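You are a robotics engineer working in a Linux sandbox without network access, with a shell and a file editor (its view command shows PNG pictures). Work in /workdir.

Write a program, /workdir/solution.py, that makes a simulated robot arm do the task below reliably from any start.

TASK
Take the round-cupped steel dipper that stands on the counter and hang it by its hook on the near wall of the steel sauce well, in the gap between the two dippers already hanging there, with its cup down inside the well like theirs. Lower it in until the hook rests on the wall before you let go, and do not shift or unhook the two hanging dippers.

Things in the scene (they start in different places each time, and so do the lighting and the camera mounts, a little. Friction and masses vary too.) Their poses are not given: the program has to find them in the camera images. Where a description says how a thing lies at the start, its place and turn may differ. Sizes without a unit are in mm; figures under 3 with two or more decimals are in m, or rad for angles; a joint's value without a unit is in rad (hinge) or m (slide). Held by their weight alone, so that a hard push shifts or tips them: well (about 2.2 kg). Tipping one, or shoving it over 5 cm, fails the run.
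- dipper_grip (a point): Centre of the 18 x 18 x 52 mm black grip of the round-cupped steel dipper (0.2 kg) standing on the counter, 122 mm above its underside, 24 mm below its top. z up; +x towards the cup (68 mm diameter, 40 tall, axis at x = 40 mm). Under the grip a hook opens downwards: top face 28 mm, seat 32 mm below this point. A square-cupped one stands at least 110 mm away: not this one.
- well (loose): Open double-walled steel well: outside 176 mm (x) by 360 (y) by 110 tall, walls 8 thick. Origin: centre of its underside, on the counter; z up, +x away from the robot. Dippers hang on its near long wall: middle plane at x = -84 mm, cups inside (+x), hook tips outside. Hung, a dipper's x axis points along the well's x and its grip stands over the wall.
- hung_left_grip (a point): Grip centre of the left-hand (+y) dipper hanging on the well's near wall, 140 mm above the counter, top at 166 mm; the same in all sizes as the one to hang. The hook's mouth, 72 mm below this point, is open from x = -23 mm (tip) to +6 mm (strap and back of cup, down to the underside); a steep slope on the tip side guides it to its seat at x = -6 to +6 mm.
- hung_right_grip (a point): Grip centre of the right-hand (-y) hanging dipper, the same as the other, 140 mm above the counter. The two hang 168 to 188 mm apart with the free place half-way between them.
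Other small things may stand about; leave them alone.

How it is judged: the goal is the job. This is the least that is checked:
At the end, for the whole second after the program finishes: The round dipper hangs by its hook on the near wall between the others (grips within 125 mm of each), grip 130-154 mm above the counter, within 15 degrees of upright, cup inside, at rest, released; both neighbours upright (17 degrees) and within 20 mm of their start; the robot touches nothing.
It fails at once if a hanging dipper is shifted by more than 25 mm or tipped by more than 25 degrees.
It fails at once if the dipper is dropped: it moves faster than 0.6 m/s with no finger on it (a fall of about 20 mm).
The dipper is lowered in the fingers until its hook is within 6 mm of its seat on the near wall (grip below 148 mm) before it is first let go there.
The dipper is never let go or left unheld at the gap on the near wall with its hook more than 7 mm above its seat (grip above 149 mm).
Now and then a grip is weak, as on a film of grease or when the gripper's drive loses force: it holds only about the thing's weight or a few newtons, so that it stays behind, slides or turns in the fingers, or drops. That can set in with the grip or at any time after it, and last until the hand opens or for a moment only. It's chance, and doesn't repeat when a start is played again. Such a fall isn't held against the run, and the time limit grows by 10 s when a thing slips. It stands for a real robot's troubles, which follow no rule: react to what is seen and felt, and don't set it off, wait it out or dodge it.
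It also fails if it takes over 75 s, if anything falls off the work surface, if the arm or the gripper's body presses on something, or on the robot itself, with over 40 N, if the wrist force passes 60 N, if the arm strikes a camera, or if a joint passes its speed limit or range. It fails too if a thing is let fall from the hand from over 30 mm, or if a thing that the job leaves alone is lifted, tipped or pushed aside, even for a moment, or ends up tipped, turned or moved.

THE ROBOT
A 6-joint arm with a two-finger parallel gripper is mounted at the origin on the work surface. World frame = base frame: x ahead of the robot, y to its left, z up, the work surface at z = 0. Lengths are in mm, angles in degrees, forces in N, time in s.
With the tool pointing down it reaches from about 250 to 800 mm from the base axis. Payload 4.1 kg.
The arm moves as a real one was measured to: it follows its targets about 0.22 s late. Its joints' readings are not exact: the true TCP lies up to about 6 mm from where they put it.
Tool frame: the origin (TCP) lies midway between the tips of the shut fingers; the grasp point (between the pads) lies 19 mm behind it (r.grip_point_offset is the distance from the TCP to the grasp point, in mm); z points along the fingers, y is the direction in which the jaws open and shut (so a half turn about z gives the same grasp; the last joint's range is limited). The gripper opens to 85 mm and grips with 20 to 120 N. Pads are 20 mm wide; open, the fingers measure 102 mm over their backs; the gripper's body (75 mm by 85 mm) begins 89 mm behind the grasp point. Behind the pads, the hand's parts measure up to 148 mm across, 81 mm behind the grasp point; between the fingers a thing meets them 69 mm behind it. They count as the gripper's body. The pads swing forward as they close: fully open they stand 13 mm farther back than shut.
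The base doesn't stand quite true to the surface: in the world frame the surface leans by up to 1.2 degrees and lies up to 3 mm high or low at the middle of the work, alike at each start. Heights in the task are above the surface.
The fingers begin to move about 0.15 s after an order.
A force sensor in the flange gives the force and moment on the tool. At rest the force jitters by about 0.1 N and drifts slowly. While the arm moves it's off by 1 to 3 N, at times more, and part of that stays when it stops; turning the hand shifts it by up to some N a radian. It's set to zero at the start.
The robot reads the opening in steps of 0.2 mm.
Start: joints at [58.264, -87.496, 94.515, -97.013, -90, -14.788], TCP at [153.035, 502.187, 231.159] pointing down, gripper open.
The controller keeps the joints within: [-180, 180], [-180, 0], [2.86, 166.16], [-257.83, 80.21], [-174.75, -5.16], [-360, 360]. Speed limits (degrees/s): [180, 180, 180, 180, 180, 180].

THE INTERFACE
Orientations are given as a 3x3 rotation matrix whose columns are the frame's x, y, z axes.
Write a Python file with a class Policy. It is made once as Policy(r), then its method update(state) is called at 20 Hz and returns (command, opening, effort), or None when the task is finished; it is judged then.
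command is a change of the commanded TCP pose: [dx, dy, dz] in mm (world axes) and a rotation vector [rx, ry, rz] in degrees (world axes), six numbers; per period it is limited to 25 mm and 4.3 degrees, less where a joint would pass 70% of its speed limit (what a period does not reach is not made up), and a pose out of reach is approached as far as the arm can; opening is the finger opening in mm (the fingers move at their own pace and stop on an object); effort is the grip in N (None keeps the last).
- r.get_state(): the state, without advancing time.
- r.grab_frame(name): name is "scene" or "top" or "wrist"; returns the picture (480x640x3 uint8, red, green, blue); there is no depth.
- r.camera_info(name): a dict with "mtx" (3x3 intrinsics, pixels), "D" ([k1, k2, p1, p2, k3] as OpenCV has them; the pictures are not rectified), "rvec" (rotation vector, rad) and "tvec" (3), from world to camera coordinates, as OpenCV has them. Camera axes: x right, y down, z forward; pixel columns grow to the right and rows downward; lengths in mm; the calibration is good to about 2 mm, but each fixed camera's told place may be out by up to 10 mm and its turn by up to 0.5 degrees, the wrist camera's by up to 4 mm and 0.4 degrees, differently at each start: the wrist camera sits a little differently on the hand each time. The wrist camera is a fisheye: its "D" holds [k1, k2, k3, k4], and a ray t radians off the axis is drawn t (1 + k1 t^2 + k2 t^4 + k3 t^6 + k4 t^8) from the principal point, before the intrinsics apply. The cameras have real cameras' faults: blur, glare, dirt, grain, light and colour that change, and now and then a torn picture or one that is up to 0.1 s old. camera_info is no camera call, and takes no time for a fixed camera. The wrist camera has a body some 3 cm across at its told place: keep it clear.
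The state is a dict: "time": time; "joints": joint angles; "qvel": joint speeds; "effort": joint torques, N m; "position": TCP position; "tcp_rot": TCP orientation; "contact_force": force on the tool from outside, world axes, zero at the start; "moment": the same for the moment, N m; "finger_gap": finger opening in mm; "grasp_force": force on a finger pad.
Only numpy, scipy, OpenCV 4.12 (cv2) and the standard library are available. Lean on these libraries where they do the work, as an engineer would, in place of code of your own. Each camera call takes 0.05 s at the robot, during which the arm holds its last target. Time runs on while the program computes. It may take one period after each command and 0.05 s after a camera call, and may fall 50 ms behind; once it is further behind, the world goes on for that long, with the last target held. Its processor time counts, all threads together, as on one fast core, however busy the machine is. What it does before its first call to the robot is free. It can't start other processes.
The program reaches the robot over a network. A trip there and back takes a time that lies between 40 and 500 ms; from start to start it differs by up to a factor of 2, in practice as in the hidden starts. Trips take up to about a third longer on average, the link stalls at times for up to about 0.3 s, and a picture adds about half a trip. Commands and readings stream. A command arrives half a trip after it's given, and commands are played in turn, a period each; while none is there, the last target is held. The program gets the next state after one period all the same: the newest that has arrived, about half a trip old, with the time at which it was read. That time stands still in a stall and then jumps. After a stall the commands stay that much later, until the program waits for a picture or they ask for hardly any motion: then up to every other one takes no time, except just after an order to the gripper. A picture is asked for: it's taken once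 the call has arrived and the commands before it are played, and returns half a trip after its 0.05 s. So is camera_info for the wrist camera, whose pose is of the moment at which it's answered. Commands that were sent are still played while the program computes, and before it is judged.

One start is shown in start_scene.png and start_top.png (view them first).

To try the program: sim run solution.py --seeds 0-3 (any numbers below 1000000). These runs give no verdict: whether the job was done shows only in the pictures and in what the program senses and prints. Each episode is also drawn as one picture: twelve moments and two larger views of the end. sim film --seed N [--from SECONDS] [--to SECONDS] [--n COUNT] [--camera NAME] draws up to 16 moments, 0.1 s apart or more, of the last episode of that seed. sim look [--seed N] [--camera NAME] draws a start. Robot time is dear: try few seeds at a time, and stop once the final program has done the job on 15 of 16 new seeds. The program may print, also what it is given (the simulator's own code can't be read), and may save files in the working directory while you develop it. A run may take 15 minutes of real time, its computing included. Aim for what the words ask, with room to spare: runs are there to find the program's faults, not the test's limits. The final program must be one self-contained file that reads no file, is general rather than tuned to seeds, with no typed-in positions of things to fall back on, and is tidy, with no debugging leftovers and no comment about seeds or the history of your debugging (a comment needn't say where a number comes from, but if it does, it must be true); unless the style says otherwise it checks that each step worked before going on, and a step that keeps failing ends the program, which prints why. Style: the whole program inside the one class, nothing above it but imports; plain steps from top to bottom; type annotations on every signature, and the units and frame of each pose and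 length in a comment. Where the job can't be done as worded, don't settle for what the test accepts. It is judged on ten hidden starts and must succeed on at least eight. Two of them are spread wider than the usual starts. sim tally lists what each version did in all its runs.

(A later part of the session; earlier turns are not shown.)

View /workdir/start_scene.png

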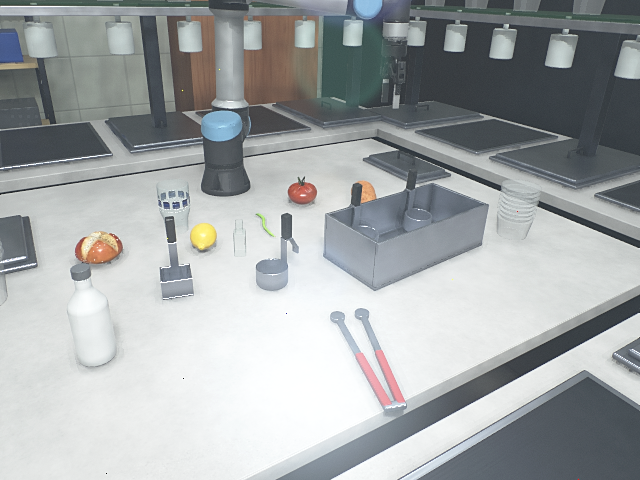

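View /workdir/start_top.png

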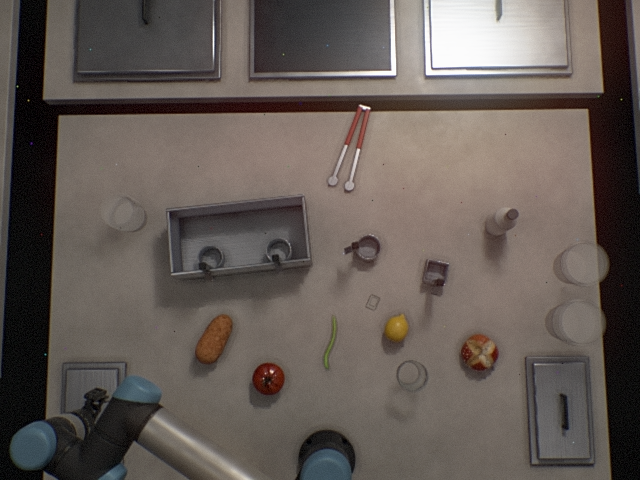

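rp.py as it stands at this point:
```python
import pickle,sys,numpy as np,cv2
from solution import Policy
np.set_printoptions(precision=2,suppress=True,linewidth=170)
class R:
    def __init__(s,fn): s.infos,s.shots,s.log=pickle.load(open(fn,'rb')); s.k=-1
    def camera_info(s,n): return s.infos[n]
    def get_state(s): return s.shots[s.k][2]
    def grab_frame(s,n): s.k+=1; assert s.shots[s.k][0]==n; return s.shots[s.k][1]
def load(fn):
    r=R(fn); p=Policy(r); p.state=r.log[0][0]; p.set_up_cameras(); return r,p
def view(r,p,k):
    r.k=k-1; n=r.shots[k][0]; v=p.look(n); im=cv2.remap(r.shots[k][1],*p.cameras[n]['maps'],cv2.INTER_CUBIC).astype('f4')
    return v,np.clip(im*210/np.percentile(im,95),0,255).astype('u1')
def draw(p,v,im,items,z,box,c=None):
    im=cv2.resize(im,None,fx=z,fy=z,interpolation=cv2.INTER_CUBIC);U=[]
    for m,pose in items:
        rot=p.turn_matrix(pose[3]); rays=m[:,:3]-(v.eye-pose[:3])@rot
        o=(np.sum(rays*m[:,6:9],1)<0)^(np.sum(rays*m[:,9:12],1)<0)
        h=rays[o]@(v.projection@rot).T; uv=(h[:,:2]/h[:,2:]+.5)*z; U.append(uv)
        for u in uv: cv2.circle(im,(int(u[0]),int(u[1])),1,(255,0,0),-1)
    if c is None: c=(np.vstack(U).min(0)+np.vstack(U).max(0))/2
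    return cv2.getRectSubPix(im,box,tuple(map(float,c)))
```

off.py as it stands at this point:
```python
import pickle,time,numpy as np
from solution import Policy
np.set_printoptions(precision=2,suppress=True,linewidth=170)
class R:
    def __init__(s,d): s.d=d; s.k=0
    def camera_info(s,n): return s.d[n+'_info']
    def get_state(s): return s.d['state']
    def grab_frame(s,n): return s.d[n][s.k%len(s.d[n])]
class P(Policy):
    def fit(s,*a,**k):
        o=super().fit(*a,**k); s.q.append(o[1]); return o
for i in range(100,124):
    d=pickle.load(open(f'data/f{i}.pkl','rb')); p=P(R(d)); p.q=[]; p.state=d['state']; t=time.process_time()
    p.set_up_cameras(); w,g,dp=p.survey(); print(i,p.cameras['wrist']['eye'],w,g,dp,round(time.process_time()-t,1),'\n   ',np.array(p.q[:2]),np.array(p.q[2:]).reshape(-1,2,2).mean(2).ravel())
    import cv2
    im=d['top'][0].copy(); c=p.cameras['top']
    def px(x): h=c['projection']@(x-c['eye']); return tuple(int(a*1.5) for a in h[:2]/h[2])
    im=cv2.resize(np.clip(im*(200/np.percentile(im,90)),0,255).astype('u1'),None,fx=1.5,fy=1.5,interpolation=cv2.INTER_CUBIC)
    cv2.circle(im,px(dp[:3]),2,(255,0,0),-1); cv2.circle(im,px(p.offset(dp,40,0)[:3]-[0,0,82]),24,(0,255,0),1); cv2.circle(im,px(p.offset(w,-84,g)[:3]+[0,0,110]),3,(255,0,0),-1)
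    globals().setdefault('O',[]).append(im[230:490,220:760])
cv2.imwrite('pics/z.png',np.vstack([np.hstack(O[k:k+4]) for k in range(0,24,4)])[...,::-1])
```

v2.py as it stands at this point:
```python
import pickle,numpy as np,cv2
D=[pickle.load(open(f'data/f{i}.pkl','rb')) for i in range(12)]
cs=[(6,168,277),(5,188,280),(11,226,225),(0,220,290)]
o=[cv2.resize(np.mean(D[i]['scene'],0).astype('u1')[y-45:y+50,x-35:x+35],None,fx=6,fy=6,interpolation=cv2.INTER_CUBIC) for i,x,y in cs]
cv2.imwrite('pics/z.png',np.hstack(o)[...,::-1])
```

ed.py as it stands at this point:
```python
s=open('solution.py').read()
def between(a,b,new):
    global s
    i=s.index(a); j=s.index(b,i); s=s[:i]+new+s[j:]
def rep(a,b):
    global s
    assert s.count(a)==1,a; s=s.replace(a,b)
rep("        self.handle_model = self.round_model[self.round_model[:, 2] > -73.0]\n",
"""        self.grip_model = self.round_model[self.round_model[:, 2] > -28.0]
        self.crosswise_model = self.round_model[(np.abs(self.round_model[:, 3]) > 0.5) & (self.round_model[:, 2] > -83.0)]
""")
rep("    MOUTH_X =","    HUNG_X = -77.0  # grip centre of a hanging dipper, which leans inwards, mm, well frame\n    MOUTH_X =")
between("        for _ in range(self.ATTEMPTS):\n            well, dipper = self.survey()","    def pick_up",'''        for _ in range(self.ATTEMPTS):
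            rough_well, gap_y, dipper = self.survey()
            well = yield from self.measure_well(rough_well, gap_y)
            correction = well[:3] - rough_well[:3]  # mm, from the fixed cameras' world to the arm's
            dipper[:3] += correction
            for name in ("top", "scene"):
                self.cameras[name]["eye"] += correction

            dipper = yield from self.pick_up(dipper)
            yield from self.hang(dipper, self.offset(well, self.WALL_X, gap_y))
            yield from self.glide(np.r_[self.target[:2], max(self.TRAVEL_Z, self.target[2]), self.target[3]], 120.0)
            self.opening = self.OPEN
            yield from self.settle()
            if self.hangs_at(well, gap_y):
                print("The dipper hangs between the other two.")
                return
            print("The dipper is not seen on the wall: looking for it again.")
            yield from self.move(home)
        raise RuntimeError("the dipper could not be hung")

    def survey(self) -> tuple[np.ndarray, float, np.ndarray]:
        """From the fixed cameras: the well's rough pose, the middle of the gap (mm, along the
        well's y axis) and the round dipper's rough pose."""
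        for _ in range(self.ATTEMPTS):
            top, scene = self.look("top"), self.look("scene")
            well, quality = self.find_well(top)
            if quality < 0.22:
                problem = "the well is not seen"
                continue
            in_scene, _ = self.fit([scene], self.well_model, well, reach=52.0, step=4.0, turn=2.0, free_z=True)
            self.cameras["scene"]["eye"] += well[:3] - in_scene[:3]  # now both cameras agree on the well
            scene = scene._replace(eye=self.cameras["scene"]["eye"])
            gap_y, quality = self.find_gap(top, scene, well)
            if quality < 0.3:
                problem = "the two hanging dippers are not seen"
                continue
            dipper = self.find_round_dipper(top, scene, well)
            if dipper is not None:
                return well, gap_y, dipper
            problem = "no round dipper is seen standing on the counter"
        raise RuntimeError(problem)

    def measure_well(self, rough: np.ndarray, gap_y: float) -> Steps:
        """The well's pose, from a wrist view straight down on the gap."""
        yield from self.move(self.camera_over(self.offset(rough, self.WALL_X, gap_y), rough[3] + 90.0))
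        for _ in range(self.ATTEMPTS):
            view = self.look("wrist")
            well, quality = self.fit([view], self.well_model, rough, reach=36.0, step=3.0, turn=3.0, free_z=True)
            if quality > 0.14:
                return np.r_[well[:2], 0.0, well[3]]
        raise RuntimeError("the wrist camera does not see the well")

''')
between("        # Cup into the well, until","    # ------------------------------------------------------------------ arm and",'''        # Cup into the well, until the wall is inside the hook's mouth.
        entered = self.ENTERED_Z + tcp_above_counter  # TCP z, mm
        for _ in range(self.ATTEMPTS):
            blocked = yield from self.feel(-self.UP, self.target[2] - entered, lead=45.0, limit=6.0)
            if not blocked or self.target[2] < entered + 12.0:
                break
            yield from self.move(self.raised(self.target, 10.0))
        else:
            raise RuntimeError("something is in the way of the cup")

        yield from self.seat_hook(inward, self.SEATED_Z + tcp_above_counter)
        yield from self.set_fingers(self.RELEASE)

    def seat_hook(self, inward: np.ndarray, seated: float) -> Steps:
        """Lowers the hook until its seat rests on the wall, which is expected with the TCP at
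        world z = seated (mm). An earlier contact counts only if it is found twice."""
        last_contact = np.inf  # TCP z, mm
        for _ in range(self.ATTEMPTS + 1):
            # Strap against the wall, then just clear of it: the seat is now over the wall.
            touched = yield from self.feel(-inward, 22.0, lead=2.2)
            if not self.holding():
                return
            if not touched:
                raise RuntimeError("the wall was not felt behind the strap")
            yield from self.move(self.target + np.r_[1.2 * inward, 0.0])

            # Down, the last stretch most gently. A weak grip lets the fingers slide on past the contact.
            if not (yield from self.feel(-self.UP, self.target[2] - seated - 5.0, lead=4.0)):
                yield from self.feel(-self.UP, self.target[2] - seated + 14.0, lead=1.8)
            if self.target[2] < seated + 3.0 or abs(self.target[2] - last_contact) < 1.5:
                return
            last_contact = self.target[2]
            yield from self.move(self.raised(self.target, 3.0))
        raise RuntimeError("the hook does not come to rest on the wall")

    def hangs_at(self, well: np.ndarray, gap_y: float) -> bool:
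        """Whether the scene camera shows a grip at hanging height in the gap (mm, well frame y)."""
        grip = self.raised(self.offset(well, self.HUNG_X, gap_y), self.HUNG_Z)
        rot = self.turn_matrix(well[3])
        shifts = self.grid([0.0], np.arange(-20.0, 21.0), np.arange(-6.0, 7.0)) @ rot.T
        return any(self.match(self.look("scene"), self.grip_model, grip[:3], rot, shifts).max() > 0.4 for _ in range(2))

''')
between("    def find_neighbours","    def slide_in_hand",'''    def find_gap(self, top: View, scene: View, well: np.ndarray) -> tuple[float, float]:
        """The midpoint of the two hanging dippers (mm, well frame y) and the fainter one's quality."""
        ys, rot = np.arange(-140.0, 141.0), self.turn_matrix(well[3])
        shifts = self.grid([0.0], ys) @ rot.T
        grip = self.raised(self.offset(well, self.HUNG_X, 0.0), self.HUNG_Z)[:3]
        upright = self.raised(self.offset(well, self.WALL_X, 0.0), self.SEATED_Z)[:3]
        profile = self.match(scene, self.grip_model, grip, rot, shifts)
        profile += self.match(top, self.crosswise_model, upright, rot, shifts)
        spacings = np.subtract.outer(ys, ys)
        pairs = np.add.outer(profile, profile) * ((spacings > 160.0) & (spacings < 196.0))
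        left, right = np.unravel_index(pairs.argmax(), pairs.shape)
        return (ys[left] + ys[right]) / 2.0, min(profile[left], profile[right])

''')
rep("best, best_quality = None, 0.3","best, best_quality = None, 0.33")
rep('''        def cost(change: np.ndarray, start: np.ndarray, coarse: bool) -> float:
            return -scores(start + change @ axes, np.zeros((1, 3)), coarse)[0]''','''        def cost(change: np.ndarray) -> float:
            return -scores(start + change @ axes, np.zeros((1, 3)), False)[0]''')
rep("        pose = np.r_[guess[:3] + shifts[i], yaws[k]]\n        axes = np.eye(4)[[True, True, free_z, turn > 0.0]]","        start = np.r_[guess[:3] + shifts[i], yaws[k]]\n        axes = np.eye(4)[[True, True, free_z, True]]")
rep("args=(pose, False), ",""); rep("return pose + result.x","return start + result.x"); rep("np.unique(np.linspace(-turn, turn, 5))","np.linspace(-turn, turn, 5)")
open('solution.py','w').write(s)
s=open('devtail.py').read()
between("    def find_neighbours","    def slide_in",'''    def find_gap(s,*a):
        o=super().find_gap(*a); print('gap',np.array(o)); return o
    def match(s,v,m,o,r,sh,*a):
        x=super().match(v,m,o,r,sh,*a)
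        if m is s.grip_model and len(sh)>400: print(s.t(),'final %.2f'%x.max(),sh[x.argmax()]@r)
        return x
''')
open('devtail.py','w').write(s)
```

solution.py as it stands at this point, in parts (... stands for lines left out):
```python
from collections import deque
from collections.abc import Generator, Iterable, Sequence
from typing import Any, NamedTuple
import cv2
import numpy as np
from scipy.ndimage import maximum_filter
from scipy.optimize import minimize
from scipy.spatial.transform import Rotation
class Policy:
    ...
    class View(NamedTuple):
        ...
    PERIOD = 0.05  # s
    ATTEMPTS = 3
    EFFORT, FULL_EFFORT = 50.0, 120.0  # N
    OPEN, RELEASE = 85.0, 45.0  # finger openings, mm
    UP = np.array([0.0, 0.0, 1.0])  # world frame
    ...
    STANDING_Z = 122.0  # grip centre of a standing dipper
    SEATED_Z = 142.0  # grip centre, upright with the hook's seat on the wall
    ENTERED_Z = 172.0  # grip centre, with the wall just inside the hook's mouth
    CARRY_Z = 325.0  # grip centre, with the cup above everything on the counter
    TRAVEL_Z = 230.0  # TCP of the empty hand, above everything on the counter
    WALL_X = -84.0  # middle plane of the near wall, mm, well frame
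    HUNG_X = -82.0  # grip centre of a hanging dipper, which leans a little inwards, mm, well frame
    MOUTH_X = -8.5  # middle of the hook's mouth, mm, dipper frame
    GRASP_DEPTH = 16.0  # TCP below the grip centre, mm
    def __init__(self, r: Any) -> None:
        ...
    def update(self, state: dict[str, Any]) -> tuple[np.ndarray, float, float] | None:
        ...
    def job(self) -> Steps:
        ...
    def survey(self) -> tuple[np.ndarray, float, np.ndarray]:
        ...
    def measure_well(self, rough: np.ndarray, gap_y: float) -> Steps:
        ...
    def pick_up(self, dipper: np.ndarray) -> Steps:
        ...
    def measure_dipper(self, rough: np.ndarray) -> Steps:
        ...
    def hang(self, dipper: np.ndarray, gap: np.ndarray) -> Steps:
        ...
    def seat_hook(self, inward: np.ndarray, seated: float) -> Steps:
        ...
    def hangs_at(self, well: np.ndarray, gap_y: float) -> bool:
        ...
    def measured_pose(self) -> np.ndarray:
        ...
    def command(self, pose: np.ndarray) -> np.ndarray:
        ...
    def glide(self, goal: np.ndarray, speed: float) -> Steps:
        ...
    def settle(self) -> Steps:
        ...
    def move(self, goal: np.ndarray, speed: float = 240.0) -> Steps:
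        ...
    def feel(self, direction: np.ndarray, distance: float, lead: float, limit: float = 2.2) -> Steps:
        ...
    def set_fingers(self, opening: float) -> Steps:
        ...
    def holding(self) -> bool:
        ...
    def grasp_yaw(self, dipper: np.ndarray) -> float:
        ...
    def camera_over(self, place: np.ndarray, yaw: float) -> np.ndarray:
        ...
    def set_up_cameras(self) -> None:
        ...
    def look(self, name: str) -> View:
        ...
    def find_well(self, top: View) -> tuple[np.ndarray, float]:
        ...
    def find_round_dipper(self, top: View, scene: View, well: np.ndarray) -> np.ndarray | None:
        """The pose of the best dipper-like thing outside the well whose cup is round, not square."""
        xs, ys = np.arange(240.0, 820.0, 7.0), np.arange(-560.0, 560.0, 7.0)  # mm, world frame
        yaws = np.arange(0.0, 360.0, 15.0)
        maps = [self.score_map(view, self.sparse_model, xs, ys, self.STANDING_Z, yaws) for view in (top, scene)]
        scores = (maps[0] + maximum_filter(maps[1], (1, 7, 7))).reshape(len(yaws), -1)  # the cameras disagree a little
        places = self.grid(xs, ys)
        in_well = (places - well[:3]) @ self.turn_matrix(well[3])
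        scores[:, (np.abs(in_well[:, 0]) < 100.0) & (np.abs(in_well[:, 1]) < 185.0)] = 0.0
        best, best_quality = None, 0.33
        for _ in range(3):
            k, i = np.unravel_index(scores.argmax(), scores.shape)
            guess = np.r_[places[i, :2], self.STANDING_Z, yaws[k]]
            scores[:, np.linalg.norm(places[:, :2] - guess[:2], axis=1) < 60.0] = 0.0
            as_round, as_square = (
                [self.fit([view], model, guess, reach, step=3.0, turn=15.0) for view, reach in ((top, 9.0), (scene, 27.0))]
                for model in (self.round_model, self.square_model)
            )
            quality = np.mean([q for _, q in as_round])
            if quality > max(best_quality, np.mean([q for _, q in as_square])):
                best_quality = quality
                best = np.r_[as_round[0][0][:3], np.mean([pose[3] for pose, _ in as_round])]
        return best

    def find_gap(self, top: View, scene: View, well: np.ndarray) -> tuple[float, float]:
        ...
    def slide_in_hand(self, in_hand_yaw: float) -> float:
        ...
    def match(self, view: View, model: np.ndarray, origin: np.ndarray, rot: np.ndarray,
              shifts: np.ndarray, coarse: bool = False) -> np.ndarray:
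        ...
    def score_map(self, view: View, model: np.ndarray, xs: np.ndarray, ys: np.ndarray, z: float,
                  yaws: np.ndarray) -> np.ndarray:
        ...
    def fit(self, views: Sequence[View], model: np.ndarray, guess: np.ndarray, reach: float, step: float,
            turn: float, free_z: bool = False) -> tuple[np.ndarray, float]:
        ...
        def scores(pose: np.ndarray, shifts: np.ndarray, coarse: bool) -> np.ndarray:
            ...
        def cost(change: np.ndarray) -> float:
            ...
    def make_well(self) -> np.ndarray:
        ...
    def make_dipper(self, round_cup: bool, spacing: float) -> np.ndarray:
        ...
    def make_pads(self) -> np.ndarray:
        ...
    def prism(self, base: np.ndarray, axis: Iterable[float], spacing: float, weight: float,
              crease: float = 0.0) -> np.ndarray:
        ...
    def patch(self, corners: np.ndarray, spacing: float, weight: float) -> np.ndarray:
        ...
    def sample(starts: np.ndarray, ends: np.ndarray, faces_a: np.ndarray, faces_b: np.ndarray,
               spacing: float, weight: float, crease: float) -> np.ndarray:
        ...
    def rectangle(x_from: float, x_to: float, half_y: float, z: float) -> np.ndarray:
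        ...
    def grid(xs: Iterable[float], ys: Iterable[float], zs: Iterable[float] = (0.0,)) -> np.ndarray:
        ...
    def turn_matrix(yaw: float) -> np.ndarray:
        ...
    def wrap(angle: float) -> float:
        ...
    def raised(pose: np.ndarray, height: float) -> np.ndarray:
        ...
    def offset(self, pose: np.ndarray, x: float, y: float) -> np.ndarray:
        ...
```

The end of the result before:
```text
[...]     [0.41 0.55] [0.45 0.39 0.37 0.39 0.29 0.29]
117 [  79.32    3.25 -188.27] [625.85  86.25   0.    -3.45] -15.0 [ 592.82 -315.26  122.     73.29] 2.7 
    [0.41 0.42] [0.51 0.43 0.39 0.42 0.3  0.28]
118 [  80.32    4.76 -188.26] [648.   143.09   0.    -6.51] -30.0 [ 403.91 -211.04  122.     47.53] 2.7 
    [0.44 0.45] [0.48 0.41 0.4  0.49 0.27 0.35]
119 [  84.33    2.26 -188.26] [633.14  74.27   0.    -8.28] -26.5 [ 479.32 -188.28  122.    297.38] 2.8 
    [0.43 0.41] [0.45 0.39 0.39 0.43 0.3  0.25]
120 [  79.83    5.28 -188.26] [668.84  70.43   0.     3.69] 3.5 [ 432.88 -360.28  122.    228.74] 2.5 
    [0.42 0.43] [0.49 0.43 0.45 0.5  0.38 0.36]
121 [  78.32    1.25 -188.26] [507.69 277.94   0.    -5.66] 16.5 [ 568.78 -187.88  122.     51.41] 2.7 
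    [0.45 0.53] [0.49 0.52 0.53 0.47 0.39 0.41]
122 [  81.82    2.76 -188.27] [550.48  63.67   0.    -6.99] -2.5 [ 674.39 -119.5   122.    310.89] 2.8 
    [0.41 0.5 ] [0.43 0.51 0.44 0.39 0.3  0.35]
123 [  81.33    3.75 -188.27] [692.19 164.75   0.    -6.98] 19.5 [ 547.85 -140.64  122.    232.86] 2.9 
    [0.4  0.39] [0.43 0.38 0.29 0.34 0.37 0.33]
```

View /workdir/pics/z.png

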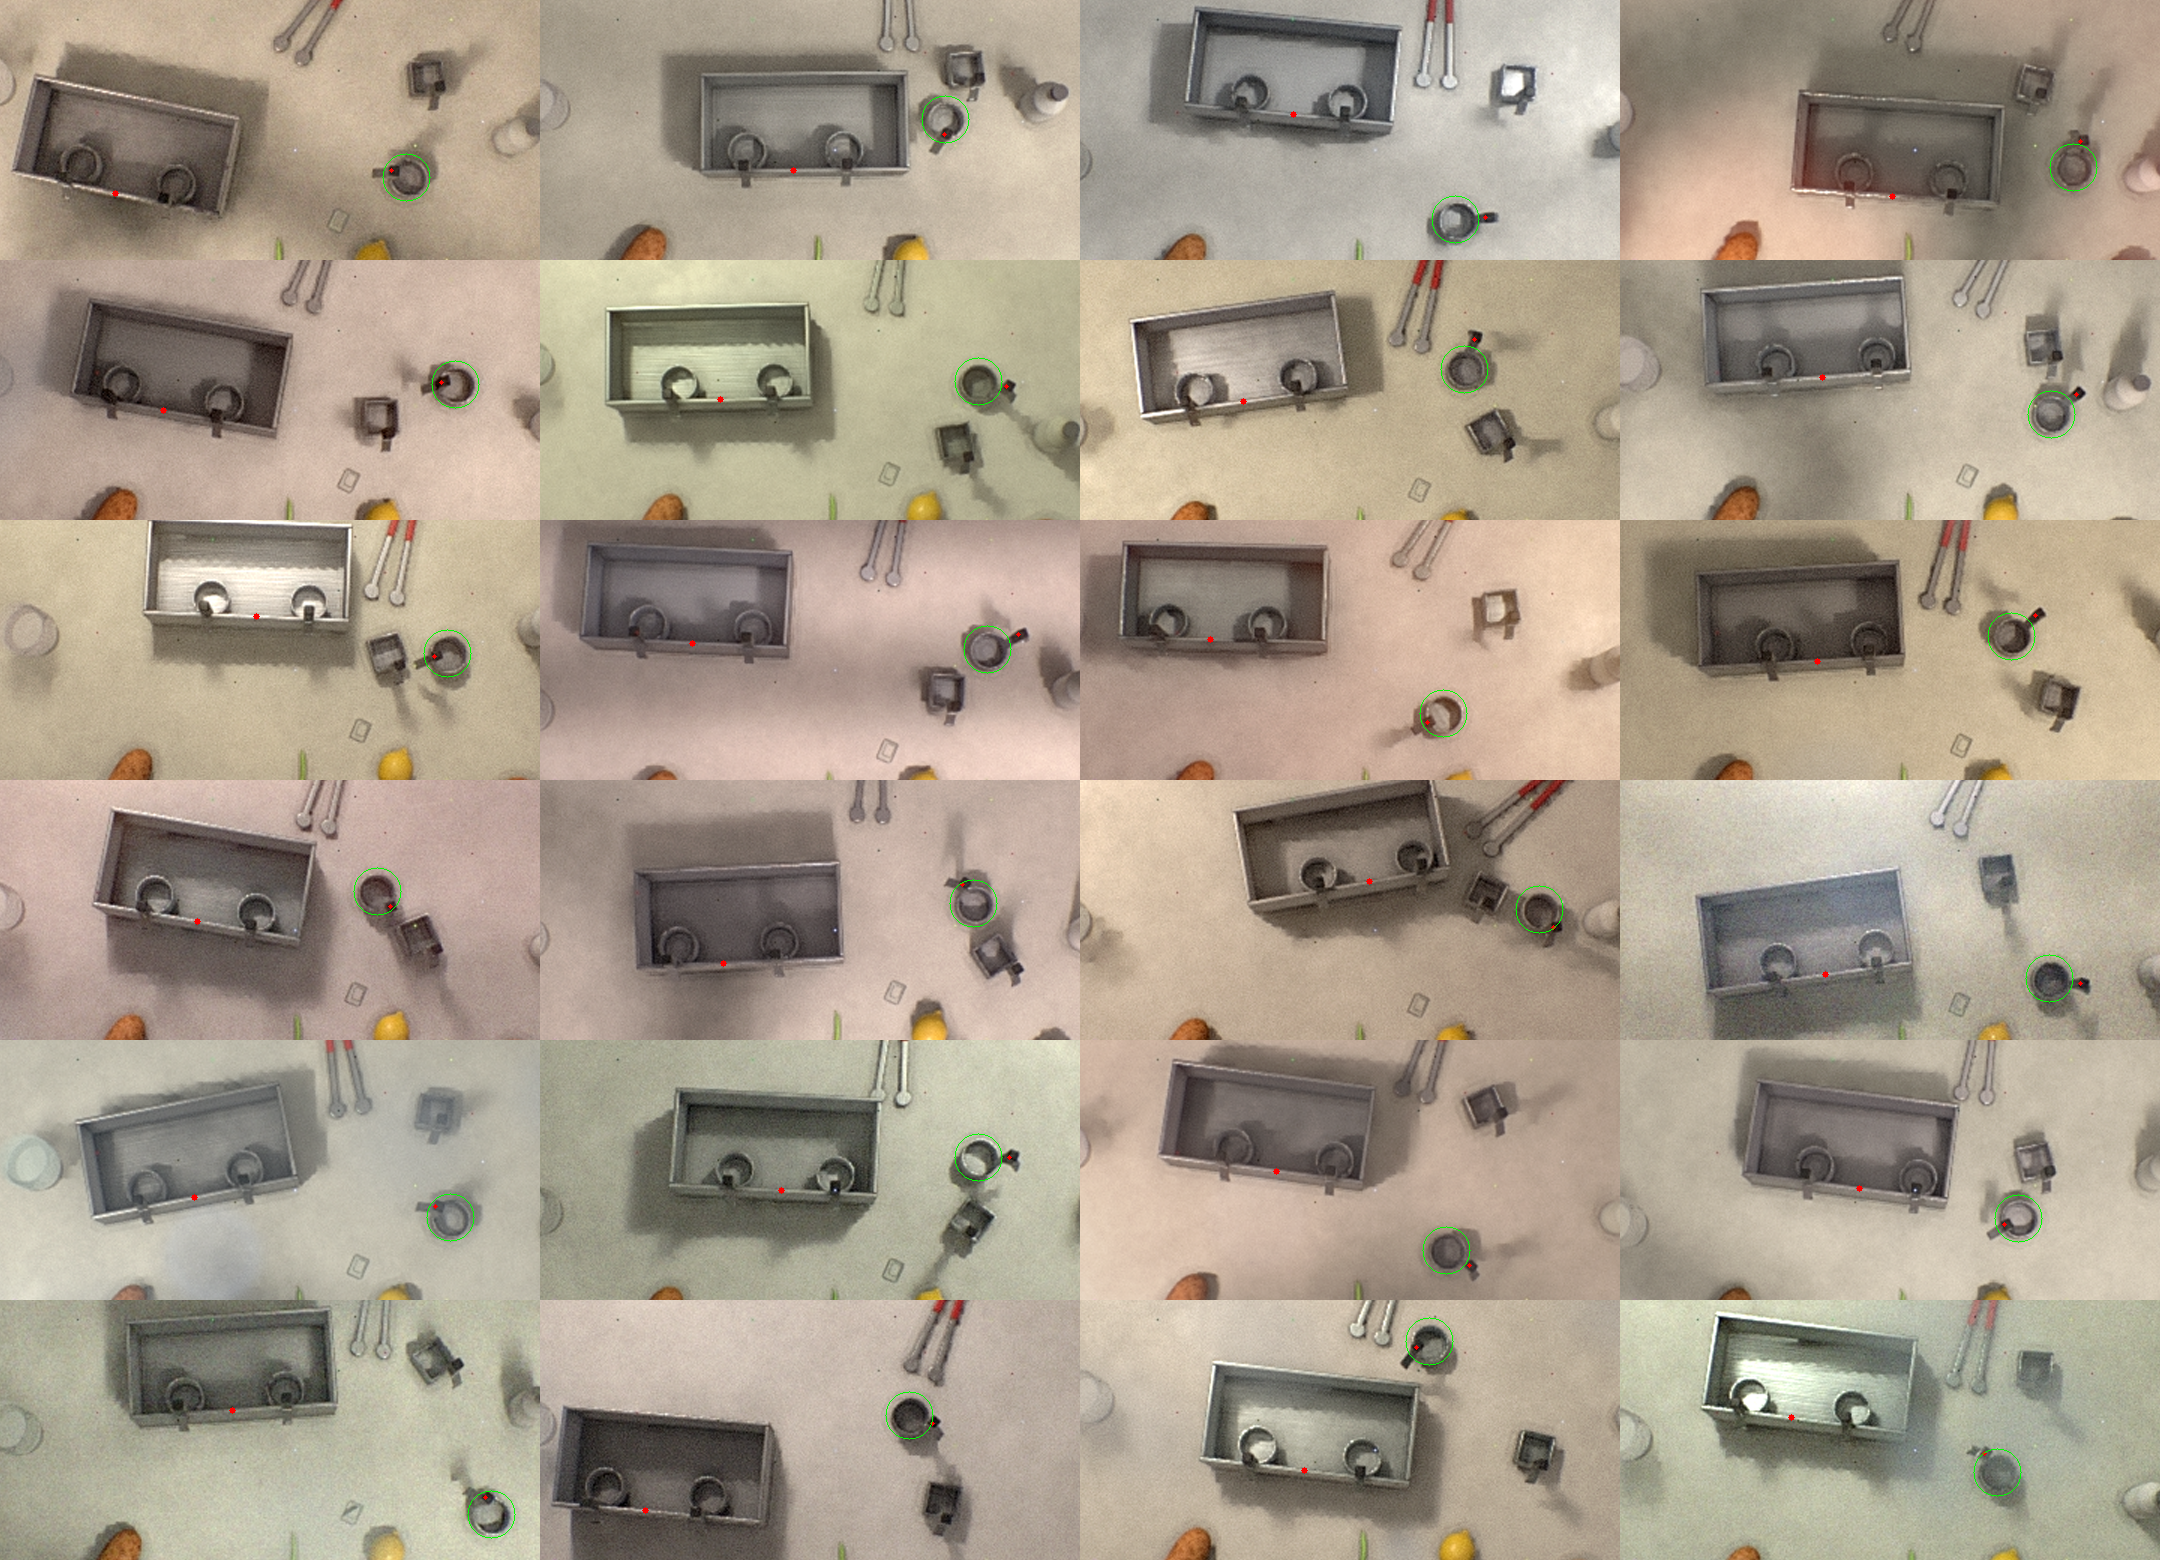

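```bash
cd /workdir; cat > t11.py <<'E'
from rp import *
exec(open('t8.py').read().split('def prof')[0])
o=[]
for i in (8,101,107,114,117,119,120,123):
    r=RF(i); p=Policy(r); p.state=r.log[0][0]; p.set_up_cameras()
    top=view(r,p,1)[0]; sc,im=view(r,p,2); w,q=p.find_well(top)
    s0,q0=p.fit([sc],p.well_model,w,52.,4.,2.,True)
    ray=(s0[:3]+[0,0,55]-sc.eye); ray/=np.linalg.norm(ray)
    s,q=max((p.fit([sc],p.well_model,s0+np.r_[ray*d,0],10.,2.,1.5,True) for d in (-45,-30,-15,0,15,30,45)),key=lambda a:a[1])
    print(i,q0,q,s0-w,s-w); o.append(draw(p,sc,im,[(p.well_model,s0)],3,(660,420)))
o.append(o[0]*0)
cv2.imwrite('pics/z.png',np.vstack([np.hstack(o[k:k+3]) for k in (0,3,6)])[...,::-1])
E
python3 t11.py
```

View /workdir/pics/z.png

```text
8 0.39711740612983704 0.397278755903244 [  1.55  11.46 -16.6   -1.17] [  0.14  12.53 -17.74  -1.29]
101 0.4192406237125397 0.4193960130214691 [-3.72  3.69 -3.95 -0.23] [-3.65  3.67 -3.99 -0.24]
107 0.4191511869430542 0.4191511869430542 [  6.09  16.46 -13.73  -0.79] [  6.09  16.46 -13.73  -0.79]
114 0.4478645622730255 0.45405152440071106 [ 0.7  24.4   4.01  0.03] [ 5.62 20.55  8.59 -0.13]
117 0.4198244512081146 0.4233207404613495 [-3.34 -7.2   0.93  0.38] [-0.03 -9.88  2.69  0.46]
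119 0.414757639169693 0.41547587513923645 [ -2.13 -15.87   6.68  -0.67] [ -3.5  -14.85   5.66  -0.67]
120 0.4335492253303528 0.4346095323562622 [-5.   15.74 -8.04 -1.15] [-6.05 16.45 -8.88 -1.21]
123 0.3871769607067108 0.38776350021362305 [-10.26  -2.97  -1.06  -0.61] [-11.6   -0.89  -2.1   -0.78]
```

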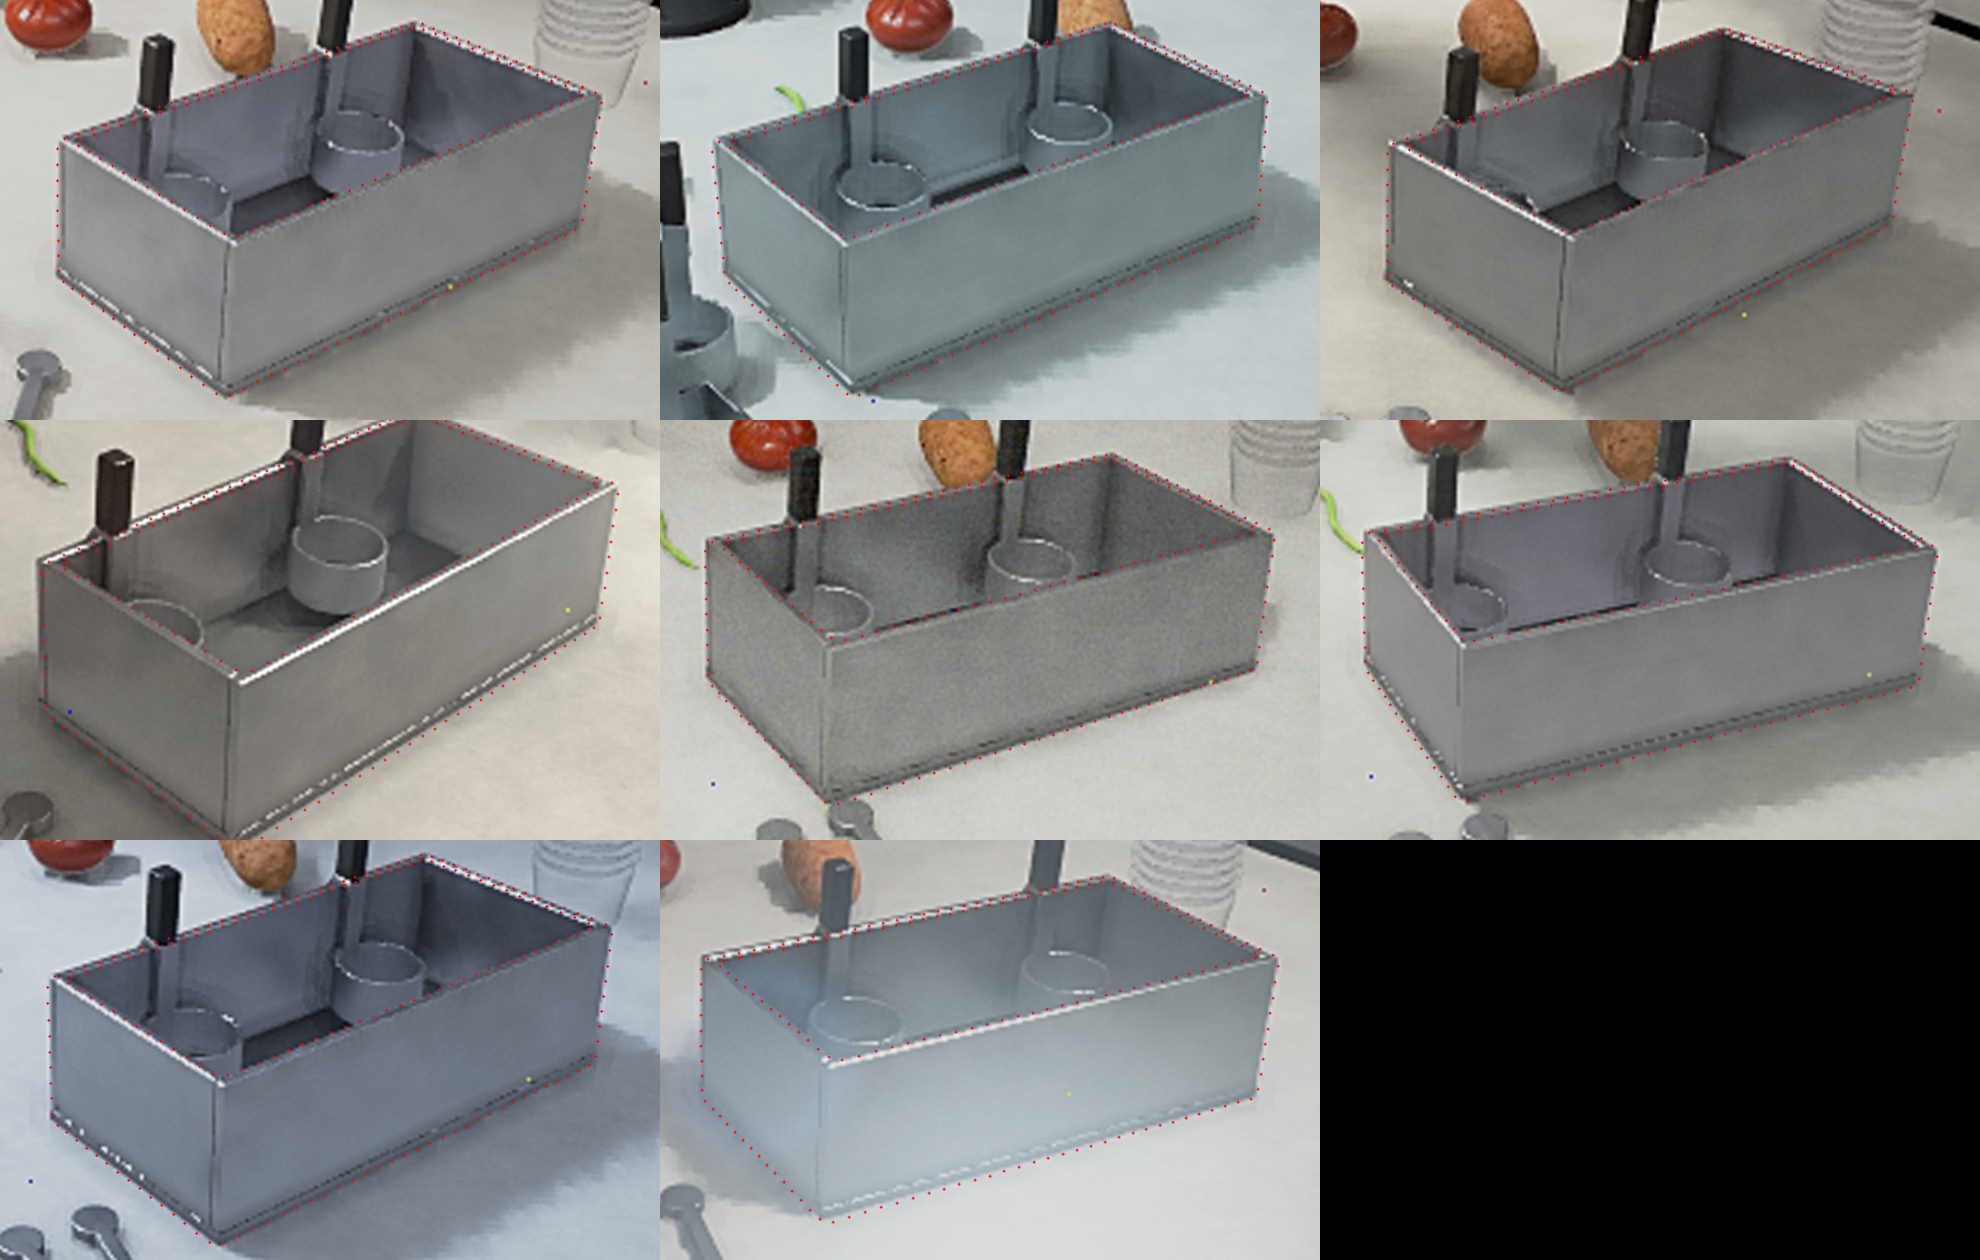

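```bash
cd /workdir; cat > ed3.py <<'E'
exec(open('ed.py').read().split('rep("        self.handle_model')[0])
rep("best, best_quality = None, 0.33","best, best_merit = None, 0.0")
between("            if quality > max(best_quality","                best = np.r_",'''            roundness = quality - np.mean([q for _, q in as_square])
            if quality > 0.33 and roundness > 0.015 and quality + roundness > best_merit:
                best_merit = quality + roundness
''')
open('solution.py','w').write(s)
E
python3 ed3.py; OMP_NUM_THREADS=1 python3 off.py | grep -v '^  ' | cut -c1-4,62-110 | head -30 | paste - - 
cat > inj.py <<'E'
Dev=Policy
class Policy(Dev):
    n=0; loose=False; checks=0
    def set_fingers(s,o):
        if o>0: s.loose=False
        yield from super().set_fingers(o)
        if o==0:
            s.n+=1
            if s.n==1 and MODE in 'AB':
                s.loose=True
    def measure_dipper(s,r):
        d=yield from super().measure_dipper(r)
        if MODE=='C': d[2]+=18
        return d
    def pick_up(s,d):
        d=yield from super().pick_up(d)
        if MODE=='C': d[2]-=0; 
        return d
    def hang(s,d,g):
        if MODE=='C': d=d.copy(); d[2]-=18
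        yield from super().hang(d,g)
    def slide_in_hand(s,y):
        o=super().slide_in_hand(y); s.checks+=1
        if s.checks==1 and MODE in 'BC':
            s.state=dict(s.state,grasp_force=50.); return 0.
        return o
    def feel(s,d,dist,lead,**k):
        if MODE=='D' and lead==1.8: s.loose=True
        return (yield from super().feel(d,dist,lead,**k))
    def update(s,st):
        o=super().update(st)
        if MODE=='B' and s.target[2]>200: s.loose=False
        if o is not None and s.loose: o=(o[0],20.,o[2])
        return o
E
k=20; for m in A B C D; do (cat solution.py devtail.py; echo "MODE='$m'"; cat inj.py) > inject_$m.py; sim run inject_$m.py --seeds $k > out_$m.txt 2>&1; k=$((k+1)); done; cat out_?.txt
```

```text
100 1.5 [ 489.04 -225.4   122.    261.93] 2.6 	101 0.0 [ 554.54 -237.96  122.    337.19] 2.4 
102 8.5 [ 429.68 -229.1   122.     94.67] 2.5 	103 5.0 [ 532.97 -304.56  122.    183.28] 3.2 
104 6.0 [ 568.59 -270.64  122.    280.51] 2.6 	105 25.0 [ 562.88 -315.51  122.     59.44] 3.0 
106 .0 [ 666.82 -219.38  122.    171.71] 2.8 	107 24.0 [ 549.74 -321.95  122.    135.42] 2.8 
108 19.5 [ 531.36 -258.72  122.    287.07] 3.3 	109 15.5 [ 600.38 -369.56  122.    109.32] 3.2 
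110 0.0 [ 440.32 -128.23  122.    300.53] 3.1 	111 27.5 [ 633.29 -263.45  122.    128.64] 3.2 
112 4.0 [ 560.03 -170.34  122.     18.37] 3.1 	113 8.0 [ 603.25 -236.71  122.    233.61] 3.1 
114 37.0 [ 533.95 -367.16  122.      8.45] 3.2 	115 27.0 [ 436.91 -336.45  122.     71.98] 3.1 
116 1.5 [ 498.64 -241.07  122.    252.07] 2.8 	117 15.0 [ 592.82 -315.26  122.     73.29] 3.1 
118 30.0 [ 403.91 -211.04  122.     47.53] 2.8 	119 26.5 [ 479.32 -188.28  122.    297.38] 2.8 
120 .5 [ 432.88 -360.28  122.    228.74] 2.8 	121 6.5 [ 568.78 -187.88  122.     51.41] 2.6 
122 2.5 [ 674.39 -119.5   122.    310.89] 2.5 	123 9.5 [ 547.85 -140.64  122.    232.86] 2.2 
seed 20: ran (56.1 s, 0.89 s of it while the program computed)
  peaks (forces smoothed over 0.04 s; joint_speed as a share of its limit): {'wrist_N': 16.48, 'joint_speed': 0.35}
  printed:
    gap [-29.     0.88]
    0.0 survey [590.58  40.29   0.     0.74] -29.0 [ 577.76 -212.77  122.    287.05]
    6.4 fit 300 [591.92  43.68   0.66   0.56] [ 1.34  3.38  0.66 -0.18] 0.21
    9.3 fit 500 [ 576.09 -201.7   122.    289.99] [-3.01  7.69  0.    2.94] 0.33
    11.7 fit 500 [ 575.29 -202.12  124.13  291.96] [-0.8  -0.42  2.13  1.97] 0.33
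    16.0 slide 21.0 gap 19.9 F 0
    The grip is weak (slid 21 mm): setting the dipper down to grip it again.
    20.9 feel False 20.0 of 20.0 [ 575.29 -202.12  108.13   19.51] F 0
    24.8 fit 500 [ 576.07 -200.78  124.13  289.75] [0.78 1.33 0.   0.24] 0.32
    27.2 fit 500 [ 574.61 -201.04  124.24  293.03] [-1.46 -0.26  0.1   3.27] 0.32
    31.5 slide -1.0 gap 16.4 F 52
    35.4 slide -2.0 gap 16.4 F 52
    39.0 feel False 153.0 of 153.0 [516.71  13.94 158.24  90.56] F 52
    43.1 feel True 9.9 of 22.0 [506.76  13.85 158.24  90.56] F 52
    48.2 feel False 25.0 of 25.0 [507.96  13.86 133.24  90.56] F 52
    51.4 feel True 6.7 of 19.0 [507.96  13.86 126.57  90.56] F 54
    54.0 final 0.51 [-0. -2.  2.]
    The dipper hangs between the other two.
    data/r_7020302232.pkl
seed 20 drawn, picture: /workdir/pics/film_52_20.png
1 run
seed 21: ran (71.03 s, 2.42 s of it while the program computed)
  peaks (forces smoothed over 0.04 s; joint_speed as a share of its limit): {'wrist_N': 18.84, 'joint_speed': 0.31}
  printed:
    gap [23.    0.53]
    0.0 survey [520.76 180.12   0.    -9.62] 23.0 [ 559.72 -209.17  122.    289.21]
    6.0 fit 300 [506.81 164.58   4.39  -9.2 ] [-13.95 -15.54   4.39   0.42] 0.31
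    9.3 fit 500 [ 546.15 -218.34  122.    286.29] [ 0.38  6.38  0.   -2.92] 0.31
    11.9 fit 500 [ 544.69 -218.69  123.57  291.32] [-1.46 -0.36  1.57  5.03] 0.33
    16.7 slide 20.0 gap 19.9 F 0
    The dipper has slipped out of the fingers.
    21.4 final 0.07 [-0. 20. -1.]
    21.4 final 0.07 [-0. 18. -1.]
    The dipper is not seen on the wall: looking for it again.
    gap [23.5   0.54]
    25.6 survey [506.78 164.07   0.    -9.67] 23.5 [ 545.86 -224.72  122.    288.86]
    31.3 fit 300 [508.75 166.61  -0.34  -8.95] [ 1.97  2.54 -0.34  0.72] 0.31
    34.6 fit 500 [ 546.4  -217.87  122.    286.37] [-1.43  4.32  0.   -2.49] 0.31
    37.2 fit 500 [ 544.73 -218.29  122.85  290.88] [-1.67 -0.42  0.85  4.51] 0.32
    42.1 slide -1.0 gap 16.4 F 52
    46.5 slide -3.0 gap 16.4 F 52
    50.6 feel False 153.0 of 153.0 [437.83 201.56 156.85  81.05] F 52
    56.0 feel True 12.7 of 22.0 [425.32 203.53 156.85  81.05] F 52
    61.9 feel False 25.0 of 25.0 [426.5  203.35 131.85  81.05] F 52
    66.0 feel True 8.3 of 19.0 [426.5  203.35 123.56  81.05] F 54
    68.7 final 0.62 [-0. -1.  2.]
    The dipper hangs between the other two.
    data/r_7185605239.pkl
seed 21 drawn, picture: /workdir/pics/film_53_21.png
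1 run
seed 22: ran (25.74 s, 0.85 s of it while the program computed)
  peaks (forces smoothed over 0.04 s; joint_speed as a share of its limit): {'wrist_N': 3.81, 'joint_speed': 0.56}
  printed:
    gap [25.    0.81]
    0.0 survey [639.22 136.43   0.     3.2 ] 25.0 [ 539.97 -376.01  122.    169.  ]
    5.6 fit 300 [643.02 137.84  -2.39   3.92] [ 3.79  1.41 -2.39  0.72] 0.27
    10.6 fit 500 [ 547.62 -370.97  122.    175.87] [3.86 3.63 0.   6.87] 0.30
    12.8 fit 500 [ 547.59 -370.59  126.78  175.66] [-0.03  0.37  4.78 -0.22] 0.31
    16.4 slide 19.0 gap 15.1 F 52
    21.9 slide 17.0 gap 15.1 F 52
    The dipper has slid 17 mm in the fingers: gripping harder and allowing for it.
    22.7 feel False 15.3 of 136.0 [ 565.98  157.62  298.44 -266.08] F 126
    22.7 feel False 0.0 of 22.0 [ 565.98  157.62  298.44 -266.08] F 126
    23.8 final 0.69 [-0.  6.  3.]
    The dipper hangs between the other two.
    data/r_7267173801.pkl
seed 22 drawn, picture: /workdir/pics/film_54_22.png
1 run
seed 23: ran (57.38 s, 1.31 s of it while the program computed)
  peaks (forces smoothed over 0.04 s; joint_speed as a share of its limit): {'wrist_N': 6.4, 'joint_speed': 0.28}
  printed:
    gap [15.5   0.84]
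    0.0 survey [613.25 209.97   0.    -9.18] 15.5 [ 626.64 -177.12  122.    339.35]
    6.7 fit 300 [611.71 212.43   0.44  -8.39] [-1.54  2.46  0.44  0.79] 0.29
    10.3 fit 500 [ 629.39 -173.77  122.    337.27] [ 4.29  0.89  0.   -2.08] 0.30
    12.9 fit 500 [ 629.08 -175.77  121.73  339.62] [-0.31 -2.   -0.27  2.35] 0.31
    17.9 slide -2.0 gap 16.4 F 52
    22.4 slide -3.0 gap 16.4 F 52
    26.6 feel False 153.0 of 153.0 [539.28 238.79 155.73  81.61] F 52
    31.9 feel True 11.8 of 22.0 [527.57 240.51 155.73  81.61] F 52
    37.8 feel False 25.0 of 25.0 [528.76 240.34 130.73  81.61] F 52
    39.3 feel True 0.1 of 19.0 [528.76 240.34 130.61  81.61] F 0
    43.1 feel True 3.3 of 22.0 [525.5  240.82 133.61  81.61] F 2
    45.1 feel False 2.9 of 2.9 [526.69 240.64 130.73  81.61] F 0
    52.2 feel True 13.0 of 19.0 [526.69 240.64 117.74  81.61] F 1
    55.1 final 0.61 [0. 0. 0.]
    The dipper hangs between the other two.
    data/r_7402147062.pkl
seed 23 drawn, picture: /workdir/pics/film_55_23.png
1 run
```

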